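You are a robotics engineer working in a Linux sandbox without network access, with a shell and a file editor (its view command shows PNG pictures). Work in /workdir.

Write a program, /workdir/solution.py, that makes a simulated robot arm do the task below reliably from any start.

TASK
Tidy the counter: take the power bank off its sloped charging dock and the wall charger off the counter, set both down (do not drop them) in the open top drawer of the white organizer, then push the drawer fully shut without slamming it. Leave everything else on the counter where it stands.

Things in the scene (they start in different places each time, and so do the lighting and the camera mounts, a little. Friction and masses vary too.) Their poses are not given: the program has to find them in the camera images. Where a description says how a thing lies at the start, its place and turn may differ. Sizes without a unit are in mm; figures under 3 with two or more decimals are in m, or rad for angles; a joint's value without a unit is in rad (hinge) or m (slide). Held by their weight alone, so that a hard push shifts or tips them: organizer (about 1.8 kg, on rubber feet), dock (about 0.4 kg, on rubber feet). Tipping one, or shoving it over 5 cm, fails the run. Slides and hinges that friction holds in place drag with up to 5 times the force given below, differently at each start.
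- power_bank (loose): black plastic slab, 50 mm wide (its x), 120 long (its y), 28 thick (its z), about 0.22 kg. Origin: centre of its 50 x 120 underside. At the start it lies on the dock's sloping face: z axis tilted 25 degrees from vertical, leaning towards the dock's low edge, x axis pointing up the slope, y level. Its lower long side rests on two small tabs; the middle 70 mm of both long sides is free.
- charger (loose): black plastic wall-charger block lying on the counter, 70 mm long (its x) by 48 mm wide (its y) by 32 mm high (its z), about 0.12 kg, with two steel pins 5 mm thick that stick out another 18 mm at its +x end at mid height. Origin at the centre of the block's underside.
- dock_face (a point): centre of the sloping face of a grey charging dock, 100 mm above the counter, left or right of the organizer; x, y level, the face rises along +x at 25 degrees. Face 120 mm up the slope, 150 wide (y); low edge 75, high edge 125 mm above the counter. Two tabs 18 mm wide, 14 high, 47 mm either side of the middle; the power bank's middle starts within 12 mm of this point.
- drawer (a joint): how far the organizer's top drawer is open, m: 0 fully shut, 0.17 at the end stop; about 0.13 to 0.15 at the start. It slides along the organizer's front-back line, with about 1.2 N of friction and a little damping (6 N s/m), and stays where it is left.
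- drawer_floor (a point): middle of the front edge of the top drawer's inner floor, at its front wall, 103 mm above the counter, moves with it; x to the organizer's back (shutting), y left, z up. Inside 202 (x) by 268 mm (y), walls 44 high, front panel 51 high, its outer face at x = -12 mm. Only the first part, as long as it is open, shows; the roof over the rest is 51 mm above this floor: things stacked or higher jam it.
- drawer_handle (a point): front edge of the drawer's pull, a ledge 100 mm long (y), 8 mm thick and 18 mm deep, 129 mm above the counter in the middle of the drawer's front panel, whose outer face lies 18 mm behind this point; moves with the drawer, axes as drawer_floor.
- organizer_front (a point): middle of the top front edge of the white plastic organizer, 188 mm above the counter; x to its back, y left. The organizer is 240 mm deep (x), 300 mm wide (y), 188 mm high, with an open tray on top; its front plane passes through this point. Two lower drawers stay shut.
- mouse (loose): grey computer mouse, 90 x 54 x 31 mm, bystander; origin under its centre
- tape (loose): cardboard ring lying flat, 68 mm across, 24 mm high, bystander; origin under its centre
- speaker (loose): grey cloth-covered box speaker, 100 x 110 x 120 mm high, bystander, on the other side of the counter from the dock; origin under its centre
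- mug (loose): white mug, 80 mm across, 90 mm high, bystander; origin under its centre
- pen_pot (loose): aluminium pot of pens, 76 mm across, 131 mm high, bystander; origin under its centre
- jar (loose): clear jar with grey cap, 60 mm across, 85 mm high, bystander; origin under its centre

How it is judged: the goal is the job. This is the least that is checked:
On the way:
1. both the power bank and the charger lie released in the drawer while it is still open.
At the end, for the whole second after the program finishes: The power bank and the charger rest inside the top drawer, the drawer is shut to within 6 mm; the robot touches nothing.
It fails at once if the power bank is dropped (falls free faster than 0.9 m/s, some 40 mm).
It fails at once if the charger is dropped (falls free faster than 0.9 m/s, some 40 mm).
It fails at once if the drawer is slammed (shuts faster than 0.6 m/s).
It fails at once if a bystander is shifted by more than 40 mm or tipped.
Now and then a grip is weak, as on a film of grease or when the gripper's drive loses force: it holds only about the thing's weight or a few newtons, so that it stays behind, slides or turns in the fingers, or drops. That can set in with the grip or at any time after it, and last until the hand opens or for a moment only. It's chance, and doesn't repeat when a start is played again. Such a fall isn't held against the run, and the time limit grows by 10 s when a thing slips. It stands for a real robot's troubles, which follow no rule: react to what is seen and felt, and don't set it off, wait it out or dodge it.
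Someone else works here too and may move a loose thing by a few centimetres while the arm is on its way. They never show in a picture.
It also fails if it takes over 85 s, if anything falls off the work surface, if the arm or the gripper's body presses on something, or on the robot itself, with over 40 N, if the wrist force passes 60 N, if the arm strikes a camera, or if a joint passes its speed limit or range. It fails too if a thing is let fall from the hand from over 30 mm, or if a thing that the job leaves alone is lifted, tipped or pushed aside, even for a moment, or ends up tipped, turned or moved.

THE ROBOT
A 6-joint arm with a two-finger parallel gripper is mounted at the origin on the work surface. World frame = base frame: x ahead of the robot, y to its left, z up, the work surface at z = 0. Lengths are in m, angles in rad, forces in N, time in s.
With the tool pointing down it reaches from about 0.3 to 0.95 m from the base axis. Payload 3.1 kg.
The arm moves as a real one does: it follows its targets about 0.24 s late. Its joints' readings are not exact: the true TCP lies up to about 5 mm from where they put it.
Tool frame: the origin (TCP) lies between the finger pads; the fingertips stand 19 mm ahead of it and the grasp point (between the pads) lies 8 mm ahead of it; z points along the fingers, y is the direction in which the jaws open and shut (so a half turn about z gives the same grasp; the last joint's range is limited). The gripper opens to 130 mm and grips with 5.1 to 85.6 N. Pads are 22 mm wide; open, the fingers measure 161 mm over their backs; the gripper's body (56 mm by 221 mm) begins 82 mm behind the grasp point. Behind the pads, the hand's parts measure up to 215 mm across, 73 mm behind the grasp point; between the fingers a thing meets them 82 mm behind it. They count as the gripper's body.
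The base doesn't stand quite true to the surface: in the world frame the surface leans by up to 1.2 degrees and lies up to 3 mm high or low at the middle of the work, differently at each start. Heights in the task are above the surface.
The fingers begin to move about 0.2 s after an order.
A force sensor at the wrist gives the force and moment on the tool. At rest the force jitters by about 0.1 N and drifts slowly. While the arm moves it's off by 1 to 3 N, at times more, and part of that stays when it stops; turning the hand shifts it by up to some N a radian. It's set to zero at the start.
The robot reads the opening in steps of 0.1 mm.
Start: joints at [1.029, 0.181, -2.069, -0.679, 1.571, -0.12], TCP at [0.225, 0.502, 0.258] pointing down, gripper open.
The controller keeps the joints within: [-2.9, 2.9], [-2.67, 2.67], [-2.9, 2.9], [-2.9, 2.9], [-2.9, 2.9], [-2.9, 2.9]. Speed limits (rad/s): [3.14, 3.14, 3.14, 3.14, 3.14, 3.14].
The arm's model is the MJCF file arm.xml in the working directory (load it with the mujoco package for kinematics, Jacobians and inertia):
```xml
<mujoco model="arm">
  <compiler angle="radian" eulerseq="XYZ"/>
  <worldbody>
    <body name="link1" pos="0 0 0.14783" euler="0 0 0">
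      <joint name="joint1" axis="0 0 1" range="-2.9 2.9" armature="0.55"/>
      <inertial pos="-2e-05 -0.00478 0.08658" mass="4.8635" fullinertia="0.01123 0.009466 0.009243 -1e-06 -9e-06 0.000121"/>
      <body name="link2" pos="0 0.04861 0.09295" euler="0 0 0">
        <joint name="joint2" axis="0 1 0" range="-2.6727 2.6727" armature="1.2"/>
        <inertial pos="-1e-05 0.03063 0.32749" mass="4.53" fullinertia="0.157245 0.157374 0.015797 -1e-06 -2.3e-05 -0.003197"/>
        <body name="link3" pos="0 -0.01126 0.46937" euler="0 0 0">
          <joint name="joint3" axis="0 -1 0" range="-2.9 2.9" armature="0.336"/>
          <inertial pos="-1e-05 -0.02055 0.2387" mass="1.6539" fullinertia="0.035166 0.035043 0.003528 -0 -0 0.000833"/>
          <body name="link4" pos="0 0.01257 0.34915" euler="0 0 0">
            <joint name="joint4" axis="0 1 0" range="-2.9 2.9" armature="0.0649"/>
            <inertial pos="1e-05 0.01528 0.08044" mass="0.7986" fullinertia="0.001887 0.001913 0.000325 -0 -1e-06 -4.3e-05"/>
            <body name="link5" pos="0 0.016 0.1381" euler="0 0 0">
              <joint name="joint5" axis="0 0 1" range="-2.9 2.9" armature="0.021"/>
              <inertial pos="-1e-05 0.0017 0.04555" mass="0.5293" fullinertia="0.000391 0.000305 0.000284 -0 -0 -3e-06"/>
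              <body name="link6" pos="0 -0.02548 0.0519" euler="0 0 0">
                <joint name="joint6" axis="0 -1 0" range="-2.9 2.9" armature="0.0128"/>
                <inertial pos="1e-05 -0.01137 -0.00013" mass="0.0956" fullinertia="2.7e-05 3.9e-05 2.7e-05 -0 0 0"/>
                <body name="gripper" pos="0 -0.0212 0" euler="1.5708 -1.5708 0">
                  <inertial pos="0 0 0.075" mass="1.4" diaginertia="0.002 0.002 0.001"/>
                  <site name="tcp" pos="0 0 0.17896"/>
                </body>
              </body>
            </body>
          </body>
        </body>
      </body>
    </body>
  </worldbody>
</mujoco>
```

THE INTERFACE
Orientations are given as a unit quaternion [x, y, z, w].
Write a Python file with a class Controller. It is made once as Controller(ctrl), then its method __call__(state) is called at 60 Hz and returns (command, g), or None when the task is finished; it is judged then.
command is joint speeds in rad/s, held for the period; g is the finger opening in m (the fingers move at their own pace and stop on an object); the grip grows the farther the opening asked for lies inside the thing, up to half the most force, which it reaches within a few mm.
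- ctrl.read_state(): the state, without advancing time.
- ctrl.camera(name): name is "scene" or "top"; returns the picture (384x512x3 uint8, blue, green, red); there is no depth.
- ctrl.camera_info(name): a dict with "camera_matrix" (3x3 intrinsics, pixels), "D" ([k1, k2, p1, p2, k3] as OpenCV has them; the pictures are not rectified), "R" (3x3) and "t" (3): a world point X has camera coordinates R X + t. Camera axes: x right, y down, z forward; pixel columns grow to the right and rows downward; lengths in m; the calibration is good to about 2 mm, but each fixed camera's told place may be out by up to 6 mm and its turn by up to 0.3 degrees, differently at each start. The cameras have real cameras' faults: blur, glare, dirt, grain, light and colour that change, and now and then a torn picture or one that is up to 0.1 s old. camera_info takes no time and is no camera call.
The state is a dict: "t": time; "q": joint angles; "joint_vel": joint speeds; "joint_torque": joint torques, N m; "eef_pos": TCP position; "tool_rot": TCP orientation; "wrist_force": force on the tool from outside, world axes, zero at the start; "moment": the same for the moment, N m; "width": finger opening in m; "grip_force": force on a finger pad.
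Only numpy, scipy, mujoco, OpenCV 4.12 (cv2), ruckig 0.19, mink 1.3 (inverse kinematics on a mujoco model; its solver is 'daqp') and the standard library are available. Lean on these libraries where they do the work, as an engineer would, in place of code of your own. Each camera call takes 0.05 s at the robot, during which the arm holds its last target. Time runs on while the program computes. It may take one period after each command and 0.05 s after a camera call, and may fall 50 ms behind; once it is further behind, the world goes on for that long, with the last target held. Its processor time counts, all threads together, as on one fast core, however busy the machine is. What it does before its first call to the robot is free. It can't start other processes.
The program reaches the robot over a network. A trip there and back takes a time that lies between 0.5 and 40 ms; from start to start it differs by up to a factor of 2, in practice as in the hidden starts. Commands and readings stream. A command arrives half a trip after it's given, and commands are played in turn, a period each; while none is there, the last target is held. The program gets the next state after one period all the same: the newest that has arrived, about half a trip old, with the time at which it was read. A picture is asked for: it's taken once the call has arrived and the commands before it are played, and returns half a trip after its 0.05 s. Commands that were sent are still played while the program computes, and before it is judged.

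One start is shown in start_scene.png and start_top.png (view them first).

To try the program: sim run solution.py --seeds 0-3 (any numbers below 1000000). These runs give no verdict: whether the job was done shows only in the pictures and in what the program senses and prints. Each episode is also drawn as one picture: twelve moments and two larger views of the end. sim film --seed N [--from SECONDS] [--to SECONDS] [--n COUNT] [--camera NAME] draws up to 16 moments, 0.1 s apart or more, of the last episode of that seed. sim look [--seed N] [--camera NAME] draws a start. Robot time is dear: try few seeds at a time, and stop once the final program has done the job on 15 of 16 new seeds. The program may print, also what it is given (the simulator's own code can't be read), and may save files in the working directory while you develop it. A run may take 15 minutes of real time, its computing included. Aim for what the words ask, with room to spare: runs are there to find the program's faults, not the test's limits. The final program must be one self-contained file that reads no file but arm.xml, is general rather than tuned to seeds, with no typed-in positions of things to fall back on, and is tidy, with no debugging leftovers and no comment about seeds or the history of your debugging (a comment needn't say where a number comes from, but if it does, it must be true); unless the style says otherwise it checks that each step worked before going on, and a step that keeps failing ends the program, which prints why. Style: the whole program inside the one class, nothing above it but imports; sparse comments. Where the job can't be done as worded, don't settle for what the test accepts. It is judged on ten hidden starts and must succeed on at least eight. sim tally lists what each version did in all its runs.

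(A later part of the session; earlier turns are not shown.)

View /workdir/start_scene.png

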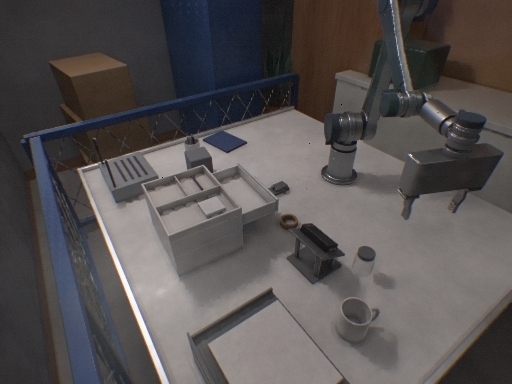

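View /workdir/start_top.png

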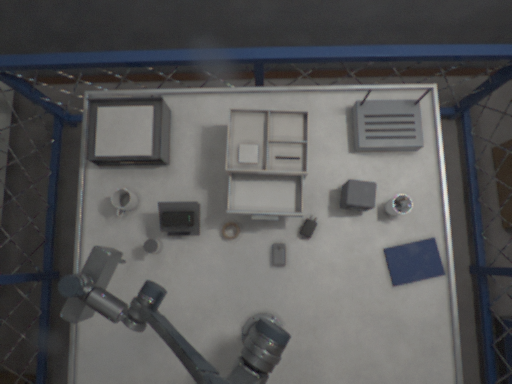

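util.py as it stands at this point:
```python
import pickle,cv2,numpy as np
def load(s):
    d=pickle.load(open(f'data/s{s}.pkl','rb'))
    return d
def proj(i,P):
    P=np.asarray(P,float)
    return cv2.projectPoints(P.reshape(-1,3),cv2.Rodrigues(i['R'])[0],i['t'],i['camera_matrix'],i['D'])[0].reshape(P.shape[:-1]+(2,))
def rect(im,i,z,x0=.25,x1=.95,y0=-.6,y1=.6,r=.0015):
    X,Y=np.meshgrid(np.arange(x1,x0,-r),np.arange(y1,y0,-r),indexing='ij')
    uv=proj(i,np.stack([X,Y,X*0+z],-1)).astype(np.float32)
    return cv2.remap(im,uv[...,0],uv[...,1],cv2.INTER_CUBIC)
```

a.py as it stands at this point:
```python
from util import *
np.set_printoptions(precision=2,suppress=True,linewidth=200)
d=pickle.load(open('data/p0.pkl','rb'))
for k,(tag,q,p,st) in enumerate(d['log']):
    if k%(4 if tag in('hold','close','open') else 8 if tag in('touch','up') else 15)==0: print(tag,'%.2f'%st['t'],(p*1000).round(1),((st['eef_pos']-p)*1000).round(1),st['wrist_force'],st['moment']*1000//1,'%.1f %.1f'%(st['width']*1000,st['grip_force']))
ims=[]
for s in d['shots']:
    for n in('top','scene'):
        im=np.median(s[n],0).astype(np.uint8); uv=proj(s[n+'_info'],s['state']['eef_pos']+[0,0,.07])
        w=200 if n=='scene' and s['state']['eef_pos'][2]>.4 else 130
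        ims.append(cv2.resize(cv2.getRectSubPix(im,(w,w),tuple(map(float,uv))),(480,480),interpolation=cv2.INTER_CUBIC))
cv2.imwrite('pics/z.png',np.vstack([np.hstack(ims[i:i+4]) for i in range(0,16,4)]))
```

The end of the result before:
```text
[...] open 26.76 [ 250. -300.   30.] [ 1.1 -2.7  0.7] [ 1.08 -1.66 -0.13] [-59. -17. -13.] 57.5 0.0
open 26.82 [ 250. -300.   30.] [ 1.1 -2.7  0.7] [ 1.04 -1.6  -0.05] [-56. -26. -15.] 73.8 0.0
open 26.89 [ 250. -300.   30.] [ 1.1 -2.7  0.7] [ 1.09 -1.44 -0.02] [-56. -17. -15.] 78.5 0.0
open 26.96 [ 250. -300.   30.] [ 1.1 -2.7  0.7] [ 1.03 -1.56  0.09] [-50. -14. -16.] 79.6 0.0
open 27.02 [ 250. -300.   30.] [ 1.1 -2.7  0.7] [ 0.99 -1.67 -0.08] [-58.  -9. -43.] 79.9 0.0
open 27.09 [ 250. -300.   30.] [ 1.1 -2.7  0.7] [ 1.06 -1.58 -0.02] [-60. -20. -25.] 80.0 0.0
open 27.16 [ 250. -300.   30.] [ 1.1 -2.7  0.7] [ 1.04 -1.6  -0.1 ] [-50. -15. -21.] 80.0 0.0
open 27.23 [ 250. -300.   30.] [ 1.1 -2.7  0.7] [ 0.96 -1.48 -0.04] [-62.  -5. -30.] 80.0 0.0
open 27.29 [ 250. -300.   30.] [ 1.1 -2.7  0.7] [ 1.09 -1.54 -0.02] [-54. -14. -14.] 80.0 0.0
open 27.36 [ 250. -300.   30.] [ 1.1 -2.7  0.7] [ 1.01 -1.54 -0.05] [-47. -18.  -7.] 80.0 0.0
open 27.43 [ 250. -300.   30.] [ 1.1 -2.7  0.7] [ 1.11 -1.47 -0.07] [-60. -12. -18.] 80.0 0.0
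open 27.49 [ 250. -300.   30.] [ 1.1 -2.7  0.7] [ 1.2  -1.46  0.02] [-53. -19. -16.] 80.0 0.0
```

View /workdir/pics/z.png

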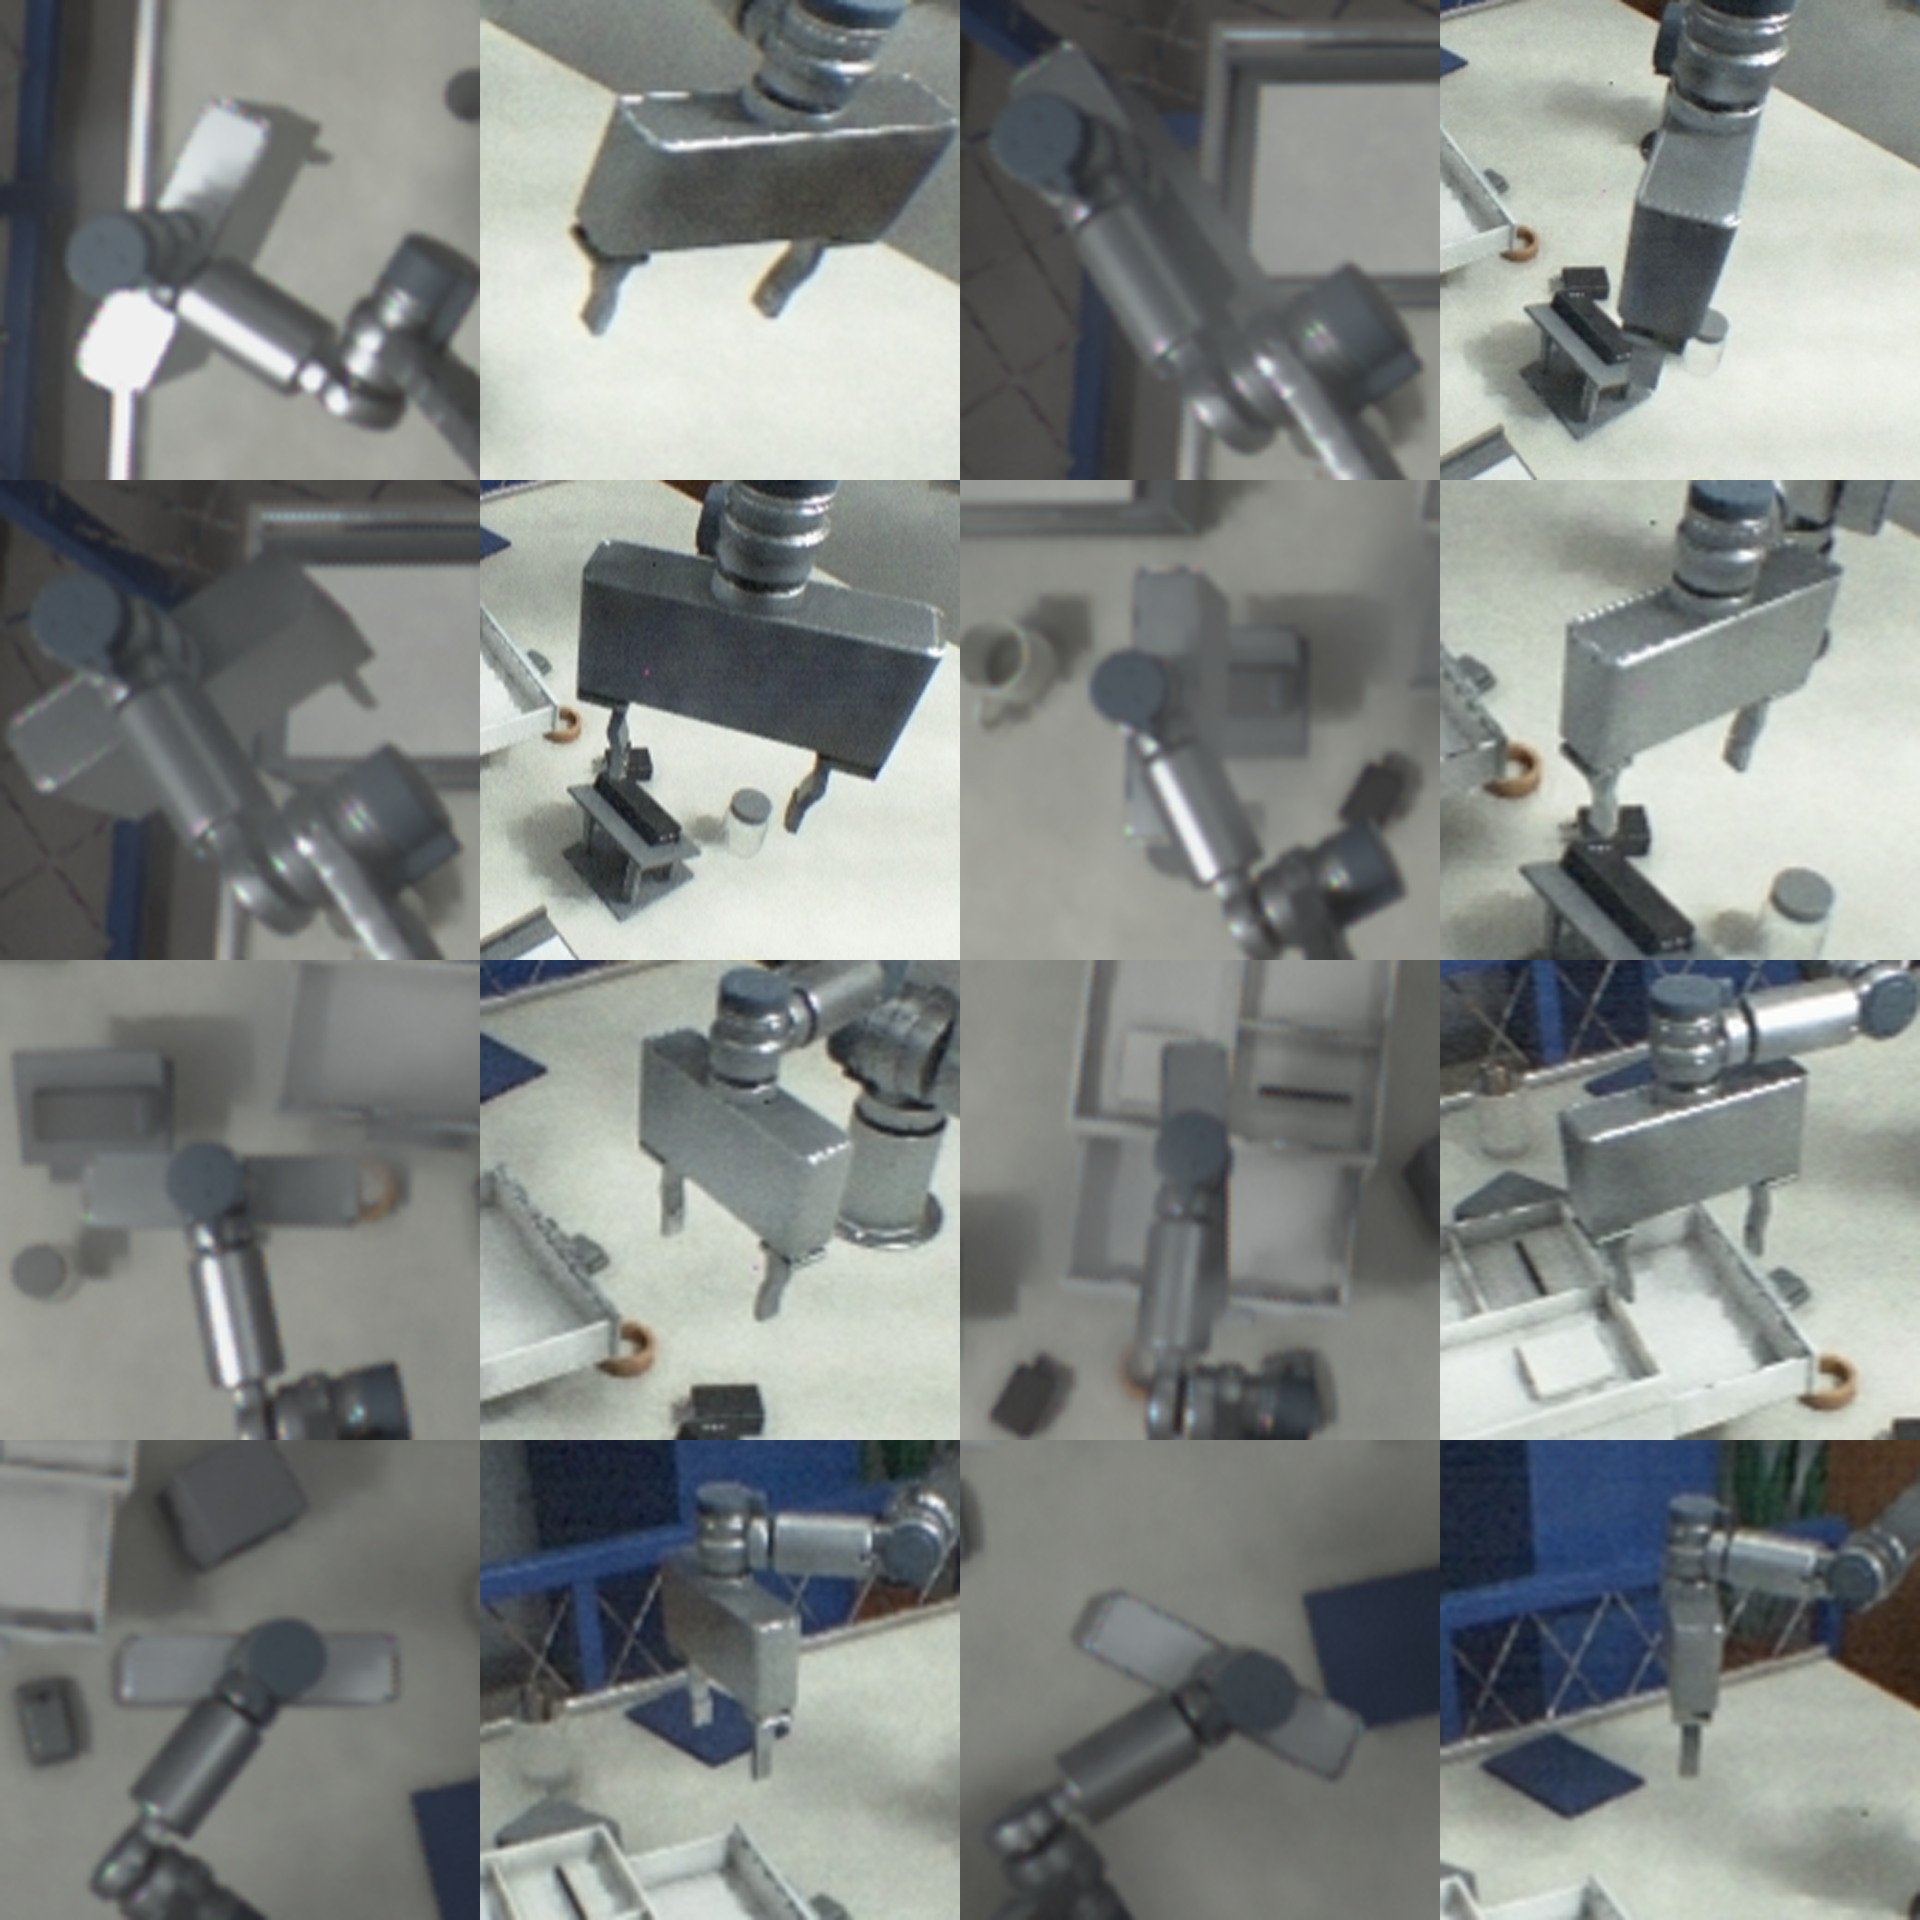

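```bash
cd /workdir; python -c "import mujoco;print(mujoco.__version__);help(mujoco.mj_multiRay);help(mujoco.mj_geomDistance)"|cat; cat > det.py <<'E'
from util import *
import time
r=.003
X,Y=np.meshgrid(np.arange(.2,1.05,r),np.arange(-.72,.72,r),indexing='ij')
def flux(L,i,z,g0):
    uv=proj(i,np.stack([X,Y,X*0+z],-1)).astype(np.float32)
    I=cv2.remap(L,uv[...,0],uv[...,1],cv2.INTER_CUBIC)
    gx,gy=np.gradient(I); n=np.sqrt(gx**2+gy**2+g0**2)
    return np.gradient(gx/n,axis=0)+np.gradient(gy/n,axis=1),I
def search(D,fn,rad,yaws):
    a=np.arange(-int(rad/r),int(rad/r)+1)*r; U,V=np.meshgrid(a,a,indexing='ij')
    S=[]
    for w in yaws:
        c,s=np.cos(w),np.sin(w); m=np.clip(.5-fn(c*U+s*V,-s*U+c*V)/r,0,1).astype(np.float32)
        S.append(cv2.filter2D(D,-1,m)/np.hypot(*np.gradient(m)).sum())
    S=np.array(S); B=S.max(0); out=[]
    for k in range(3):
        i=np.unravel_index(B.argmax(),B.shape); out.append((B[i],X[i],Y[i],yaws[S[:,i[0],i[1]].argmax()]))
        B[np.hypot(X-X[i],Y-Y[i])<.05]=-9
    return np.array(out)
box=lambda a,b,x=0,y=0:(lambda u,v:np.maximum(abs(u-x)-a,abs(v-y)-b))
if __name__=='__main__':
  np.set_printoptions(precision=3,suppress=True,linewidth=200)
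  res={};ims=[]
  for s in range(24):
    d=load(s); i=d['top_info']; im=np.median(d['top'][:3],0); L=np.log(cv2.GaussianBlur(im.mean(2).astype(np.float32),(0,0),.6)+8)
    o={}
    o['org']=search(-flux(L,i,.188,.02)[0],lambda u,v:abs(box(.1175,.1475)(u,v))-.005,.2,np.radians(np.arange(-30,31,2)))
    for n,f,z,rad,yaws in [('chg',box(.035,.024),.03,.05,range(-90,90,10)),('mouse',box(.045,.027),.025,.06,range(-90,90,10)),('spk',box(.05,.055),.12,.08,range(-90,90,10)),('dock',box(.0544,.075),.1,.1,range(-90,90,6)),('jar',lambda u,v:np.hypot(u,v)-.03,.085,.04,[0]),('tape',lambda u,v:abs(np.hypot(u,v)-.028)-.006,.02,.04,[0])]:
        o[n]=search(flux(L,i,z,.05)[0],f,rad,np.radians(yaws))
    print(s,{k:v[:,0] for k,v in o.items()})
    im=im.astype(np.uint8)
    for k,v in o.items():
        cv2.putText(im,k,tuple(proj(i,[v[0,1],v[0,2],.05]).astype(int)),0,.45,(0,0,255))
    ims.append(im[60:290,50:470]); res[s]=o
  pickle.dump(res,open('det.pkl','wb'))
  cv2.imwrite('pics/z.png',np.vstack([np.hstack(ims[i:i+4]) for i in range(0,24,4)]))
E
python det.py | sed 's/array//g'
```

View /workdir/pics/z.png

```text
3.10.0
Help on built-in function mj_multiRay in module mujoco._functions:

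mj_multiRay(...) method of pybind11_builtins.pybind11_detail_function_record_v1_system_libcpp_abi1 instance
    mj_multiRay(m: mujoco._structs.MjModel, d: mujoco._structs.MjData, pnt: typing.Annotated[numpy.typing.NDArray[numpy.float64], "[3, 1]"], vec: typing.Annotated[numpy.typing.NDArray[numpy.float64], "[m, 1]"], geomgroup: typing.Annotated[numpy.typing.NDArray[numpy.uint8], "[6, 1]"] | None, flg_static: bool, bodyexclude: typing.SupportsInt | typing.SupportsIndex, geomid: typing.Annotated[numpy.typing.NDArray[numpy.int32], "[m, 1]", "flags.writeable"], dist: typing.Annotated[numpy.typing.NDArray[numpy.float64], "[m, 1]", "flags.writeable"], normal: typing.Annotated[numpy.typing.NDArray[numpy.float64], "[m, 1]", "flags.writeable"] | None, nray: typing.SupportsInt | typing.SupportsIndex, cutoff: typing.SupportsFloat | typing.SupportsIndex) -> None

    Intersect multiple rays emanating from a single point, compute normals if given. Similar semantics to mj_ray, but vec, normal and dist are arrays. Geoms further than cutoff are ignored.

Help on built-in function mj_geomDistance in module mujoco._functions:

mj_geomDistance(...) method of pybind11_builtins.pybind11_detail_function_record_v1_system_libcpp_abi1 instance
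    mj_geomDistance(m: mujoco._structs.MjModel, d: mujoco._structs.MjData, geom1: typing.SupportsInt | typing.SupportsIndex, geom2: typing.SupportsInt | typing.SupportsIndex, distmax: typing.SupportsFloat | typing.SupportsIndex, fromto: typing.Annotated[numpy.typing.NDArray[numpy.float64], "[m, n]", "flags.writeable", "flags.c_contiguous"] | None) -> float

    Return smallest signed distance between two geoms and optionally segment from geom1 to geom2.

0 {'org': ([0.756, 0.544, 0.466]), 'chg': ([0.915, 0.887, 0.863]), 'mouse': ([0.806, 0.788, 0.777]), 'spk': ([0.61 , 0.604, 0.525]), 'dock': ([0.674, 0.659, 0.629]), 'jar': ([0.781, 0.75 , 0.725]), 'tape': ([0.516, 0.473, 0.469])}
1 {'org': ([0.654, 0.457, 0.434]), 'chg': ([0.92 , 0.733, 0.728]), 'mouse': ([0.872, 0.861, 0.841]), 'spk': ([0.657, 0.644, 0.587]), 'dock': ([0.894, 0.889, 0.881]), 'jar': ([1.053, 0.777, 0.725]), 'tape': ([0.705, 0.462, 0.426])}
2 {'org': ([0.632, 0.577, 0.519]), 'chg': ([0.863, 0.855, 0.855]), 'mouse': ([0.831, 0.818, 0.741]), 'spk': ([0.631, 0.629, 0.609]), 'dock': ([0.636, 0.633, 0.63 ]), 'jar': ([0.839, 0.783, 0.775]), 'tape': ([0.678, 0.559, 0.486])}
3 {'org': ([0.81 , 0.552, 0.527]), 'chg': ([0.932, 0.883, 0.876]), 'mouse': ([0.795, 0.718, 0.659]), 'spk': ([0.611, 0.608, 0.591]), 'dock': ([0.683, 0.602, 0.589]), 'jar': ([0.794, 0.776, 0.757]), 'tape': ([0.735, 0.557, 0.478])}
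4 {'org': ([0.756, 0.539, 0.46 ]), 'chg': ([0.973, 0.949, 0.933]), 'mouse': ([0.907, 0.836, 0.805]), 'spk': ([0.642, 0.605, 0.596]), 'dock': ([0.759, 0.65 , 0.577]), 'jar': ([0.883, 0.757, 0.742]), 'tape': ([0.785, 0.431, 0.417])}
5 {'org': ([0.734, 0.545, 0.485]), 'chg': ([0.991, 0.967, 0.879]), 'mouse': ([0.878, 0.851, 0.837]), 'spk': ([0.597, 0.586, 0.582]), 'dock': ([0.6  , 0.589, 0.585]), 'jar': ([0.838, 0.814, 0.766]), 'tape': ([0.655, 0.502, 0.443])}
6 {'org': ([0.741, 0.509, 0.5  ]), 'chg': ([0.972, 0.955, 0.943]), 'mouse': ([0.877, 0.748, 0.654]), 'spk': ([0.925, 0.819, 0.808]), 'dock': ([0.703, 0.689, 0.644]), 'jar': ([0.779, 0.729, 0.715]), 'tape': ([0.825, 0.457, 0.448])}
7 {'org': ([0.512, 0.464, 0.43 ]), 'chg': ([0.937, 0.891, 0.84 ]), 'mouse': ([0.843, 0.777, 0.731]), 'spk': ([0.636, 0.614, 0.609]), 'dock': ([0.726, 0.663, 0.661]), 'jar': ([0.774, 0.765, 0.764]), 'tape': ([0.758, 0.488, 0.484])}
8 {'org': ([0.682, 0.506, 0.475]), 'chg': ([0.865, 0.667, 0.643]), 'mouse': ([0.794, 0.791, 0.777]), 'spk': ([0.988, 0.887, 0.822]), 'dock': ([0.877, 0.779, 0.778]), 'jar': ([0.75 , 0.701, 0.673]), 'tape': ([0.775, 0.456, 0.431])}
9 {'org': ([0.664, 0.49 , 0.434]), 'chg': ([1.147, 1.113, 1.098]), 'mouse': ([1.069, 1.042, 1.028]), 'spk': ([0.713, 0.666, 0.596]), 'dock': ([0.7  , 0.65 , 0.644]), 'jar': ([0.81 , 0.796, 0.701]), 'tape': ([0.695, 0.5  , 0.485])}
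10 {'org': ([0.77 , 0.507, 0.486]), 'chg': ([0.935, 0.882, 0.863]), 'mouse': ([0.892, 0.859, 0.851]), 'spk': ([0.604, 0.597, 0.558]), 'dock': ([0.658, 0.599, 0.594]), 'jar': ([0.769, 0.747, 0.689]), 'tape': ([0.68 , 0.477, 0.438])}
11 {'org': ([0.678, 0.475, 0.466]), 'chg': ([0.846, 0.829, 0.829]), 'mouse': ([0.835, 0.806, 0.79 ]), 'spk': ([0.581, 0.571, 0.571]), 'dock': ([0.737, 0.653, 0.547]), 'jar': ([0.688, 0.683, 0.636]), 'tape': ([0.647, 0.478, 0.381])}
12 {'org': ([0.773, 0.579, 0.529]), 'chg': ([0.966, 0.937, 0.928]), 'mouse': ([0.923, 0.91 , 0.894]), 'spk': ([0.598, 0.596, 0.581]), 'dock': ([0.678, 0.668, 0.622]), 'jar': ([0.885, 0.7  , 0.684]), 'tape': ([0.708, 0.494, 0.457])}
13 {'org': ([0.681, 0.58 , 0.576]), 'chg': ([0.928, 0.913, 0.898]), 'mouse': ([0.867, 0.861, 0.855]), 'spk': ([0.606, 0.606, 0.599]), 'dock': ([0.687, 0.674, 0.581]), 'jar': ([0.915, 0.887, 0.883]), 'tape': ([0.777, 0.46 , 0.414])}
14 {'org': ([0.575, 0.557, 0.554]), 'chg': ([0.822, 0.723, 0.664]), 'mouse': ([0.842, 0.705, 0.682]), 'spk': ([0.62 , 0.601, 0.59 ]), 'dock': ([0.67 , 0.63 , 0.616]), 'jar': ([0.803, 0.696, 0.655]), 'tape': ([0.593, 0.479, 0.478])}
15 {'org': ([0.703, 0.446, 0.407]), 'chg': ([0.987, 0.978, 0.978]), 'mouse': ([0.962, 0.961, 0.952]), 'spk': ([0.649, 0.612, 0.576]), 'dock': ([0.646, 0.63 , 0.623]), 'jar': ([0.899, 0.729, 0.702]), 'tape': ([0.625, 0.49 , 0.461])}
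16 {'org': ([0.695, 0.544, 0.495]), 'chg': ([0.916, 0.905, 0.879]), 'mouse': ([0.789, 0.787, 0.729]), 'spk': ([0.676, 0.608, 0.598]), 'dock': ([0.701, 0.693, 0.631]), 'jar': ([0.866, 0.674, 0.639]), 'tape': ([0.737, 0.473, 0.433])}
17 {'org': ([0.623, 0.465, 0.463]), 'chg': ([0.873, 0.664, 0.661]), 'mouse': ([0.835, 0.712, 0.688]), 'spk': ([0.604, 0.595, 0.564]), 'dock': ([0.64 , 0.617, 0.586]), 'jar': ([1.016, 0.965, 0.939]), 'tape': ([0.758, 0.474, 0.434])}
18 {'org': ([0.761, 0.49 , 0.455]), 'chg': ([0.978, 0.878, 0.875]), 'mouse': ([0.961, 0.897, 0.849]), 'spk': ([0.791, 0.741, 0.732]), 'dock': ([0.748, 0.745, 0.673]), 'jar': ([0.769, 0.69 , 0.643]), 'tape': ([0.708, 0.569, 0.458])}
19 {'org': ([0.763, 0.466, 0.449]), 'chg': ([1.043, 1.037, 1.024]), 'mouse': ([0.963, 0.962, 0.957]), 'spk': ([0.673, 0.613, 0.607]), 'dock': ([0.67 , 0.654, 0.574]), 'jar': ([0.878, 0.725, 0.698]), 'tape': ([0.748, 0.454, 0.446])}
20 {'org': ([0.686, 0.597, 0.5  ]), 'chg': ([1.006, 0.854, 0.836]), 'mouse': ([0.906, 0.875, 0.849]), 'spk': ([0.632, 0.594, 0.593]), 'dock': ([0.673, 0.656, 0.646]), 'jar': ([0.789, 0.77 , 0.679]), 'tape': ([0.725, 0.503, 0.438])}
21 {'org': ([0.601, 0.572, 0.563]), 'chg': ([0.934, 0.896, 0.885]), 'mouse': ([0.819, 0.803, 0.727]), 'spk': ([0.851, 0.803, 0.775]), 'dock': ([0.718, 0.687, 0.641]), 'jar': ([0.798, 0.727, 0.667]), 'tape': ([0.729, 0.483, 0.452])}
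22 {'org': ([0.661, 0.525, 0.439]), 'chg': ([1.15 , 1.15 , 1.123]), 'mouse': ([1.112, 1.068, 1.061]), 'spk': ([0.685, 0.625, 0.617]), 'dock': ([0.755, 0.655, 0.602]), 'jar': ([0.796, 0.775, 0.685]), 'tape': ([0.63 , 0.453, 0.439])}
23 {'org': ([0.642, 0.608, 0.515]), 'chg': ([0.974, 0.798, 0.791]), 'mouse': ([1.029, 0.969, 0.957]), 'spk': ([0.641, 0.621, 0.616]), 'dock': ([0.657, 0.604, 0.588]), 'jar': ([0.8  , 0.674, 0.667]), 'tape': ([0.713, 0.485, 0.448])}
```

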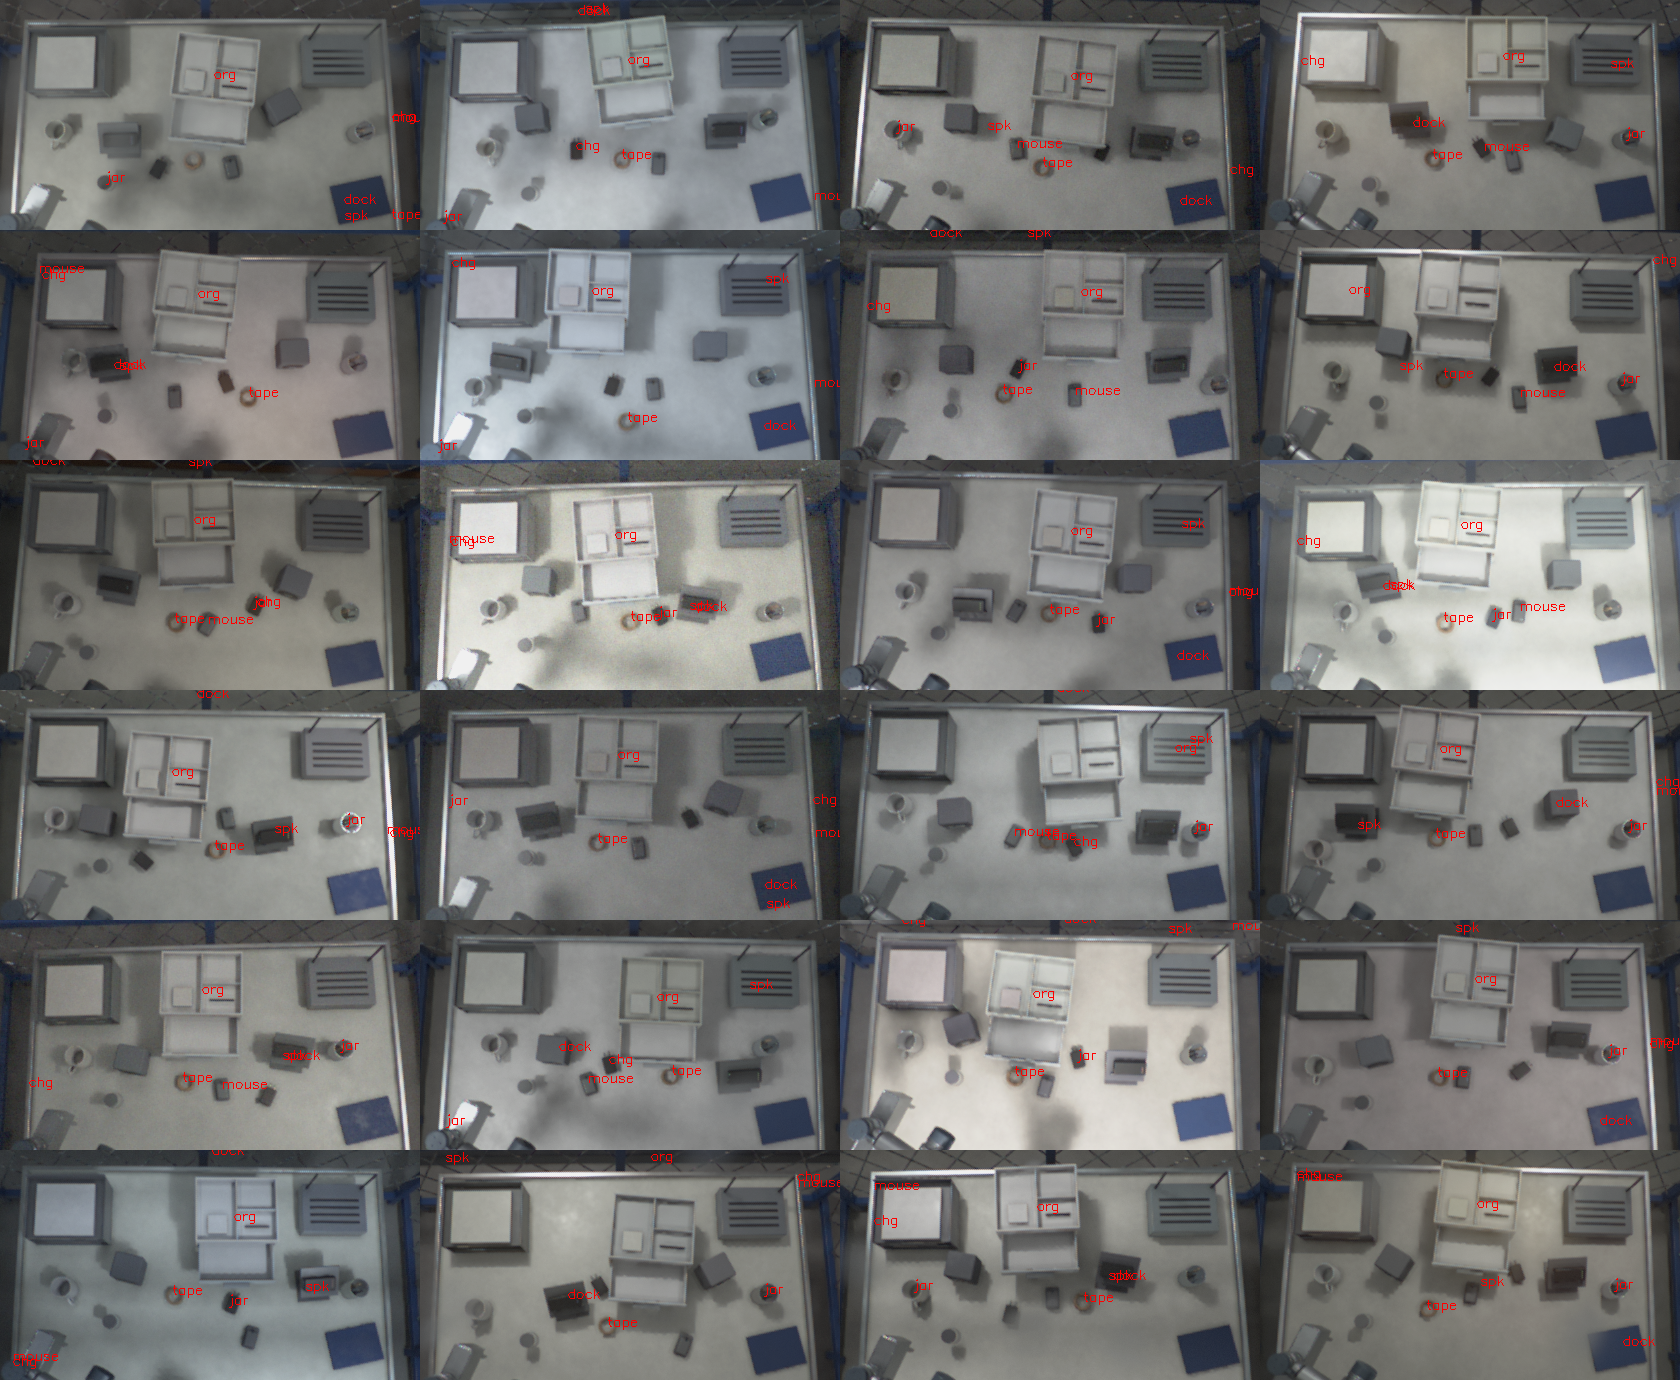

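```bash
cd /workdir; cat > avg.py <<'E'
from util import *
res=pickle.load(open('det.pkl','rb'))
U,V=np.meshgrid(np.arange(.15,-.35,-.0005),np.arange(.2,-.2,-.0005),indexing='ij')
def warp(s,z,p):
    d=load(s); im=np.mean(d['top'],0).mean(2).astype(np.float32)
    x,y,w=p; c,n=np.cos(w),np.sin(w)
    uv=proj(d['top_info'],np.stack([x+c*U-n*V,y+n*U+c*V,U*0+z],-1)).astype(np.float32)
    I=cv2.remap(im,uv[...,0],uv[...,1],cv2.INTER_CUBIC); return I/np.median(I)
S=[s for s in range(24) if s not in(7,14,21)]
A=np.mean([warp(s,.188,res[s]['org'][0,1:]) for s in S],0)
Bs=[warp(s,.15,res[s]['org'][0,1:]) for s in S]; B=[]
for b in Bs:
    pr=np.r_[b[:,160:280].T,b[:,520:640].T].mean(0); r=2*pr-np.roll(pr,20)-np.roll(pr,-20); k=770+r[770:900].argmax(); print(k,end=' ')
    B.append(np.roll(b,820-k,0))
B=np.mean(B,0)
o=[]
for I in(A,B):
    I=cv2.cvtColor(np.clip((I-.6)*400,0,255).astype(np.uint8),8)
    for k in range(0,1000,20):
        cv2.line(I,(0,k),(20 if k%100==0 else 8,k),(0,0,255)); cv2.line(I,(k,0),(k,20 if k%100==0 else 8),(0,0,255))
    o.append(I)
cv2.imwrite('pics/z.png',np.hstack(o))
ims=[]
for s,uv in [(0,(297,258)),(3,(278,254)),(4,(306,280)),(5,(320,296)),(8,(296,276)),(10,(307,243)),(11,(286,278)),(7,(205,165))]:
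    im=np.mean(load(s)['scene'],0).astype(np.float32)
    ims.append((255*(np.clip(cv2.resize(cv2.getRectSubPix(im,(80,80),uv),(480,480),interpolation=cv2.INTER_CUBIC),0,255)/255)**.6).astype(np.uint8))
cv2.imwrite('pics/z2.png',np.vstack([np.hstack(ims[:4]),np.hstack(ims[4:])]))
E
python avg.py
```

View /workdir/pics/z.png

View /workdir/pics/z2.png

```text
832 810 829 809 818 804 833 837 827 816 806 819 807 827 827 806 836 815 826 815 828
```

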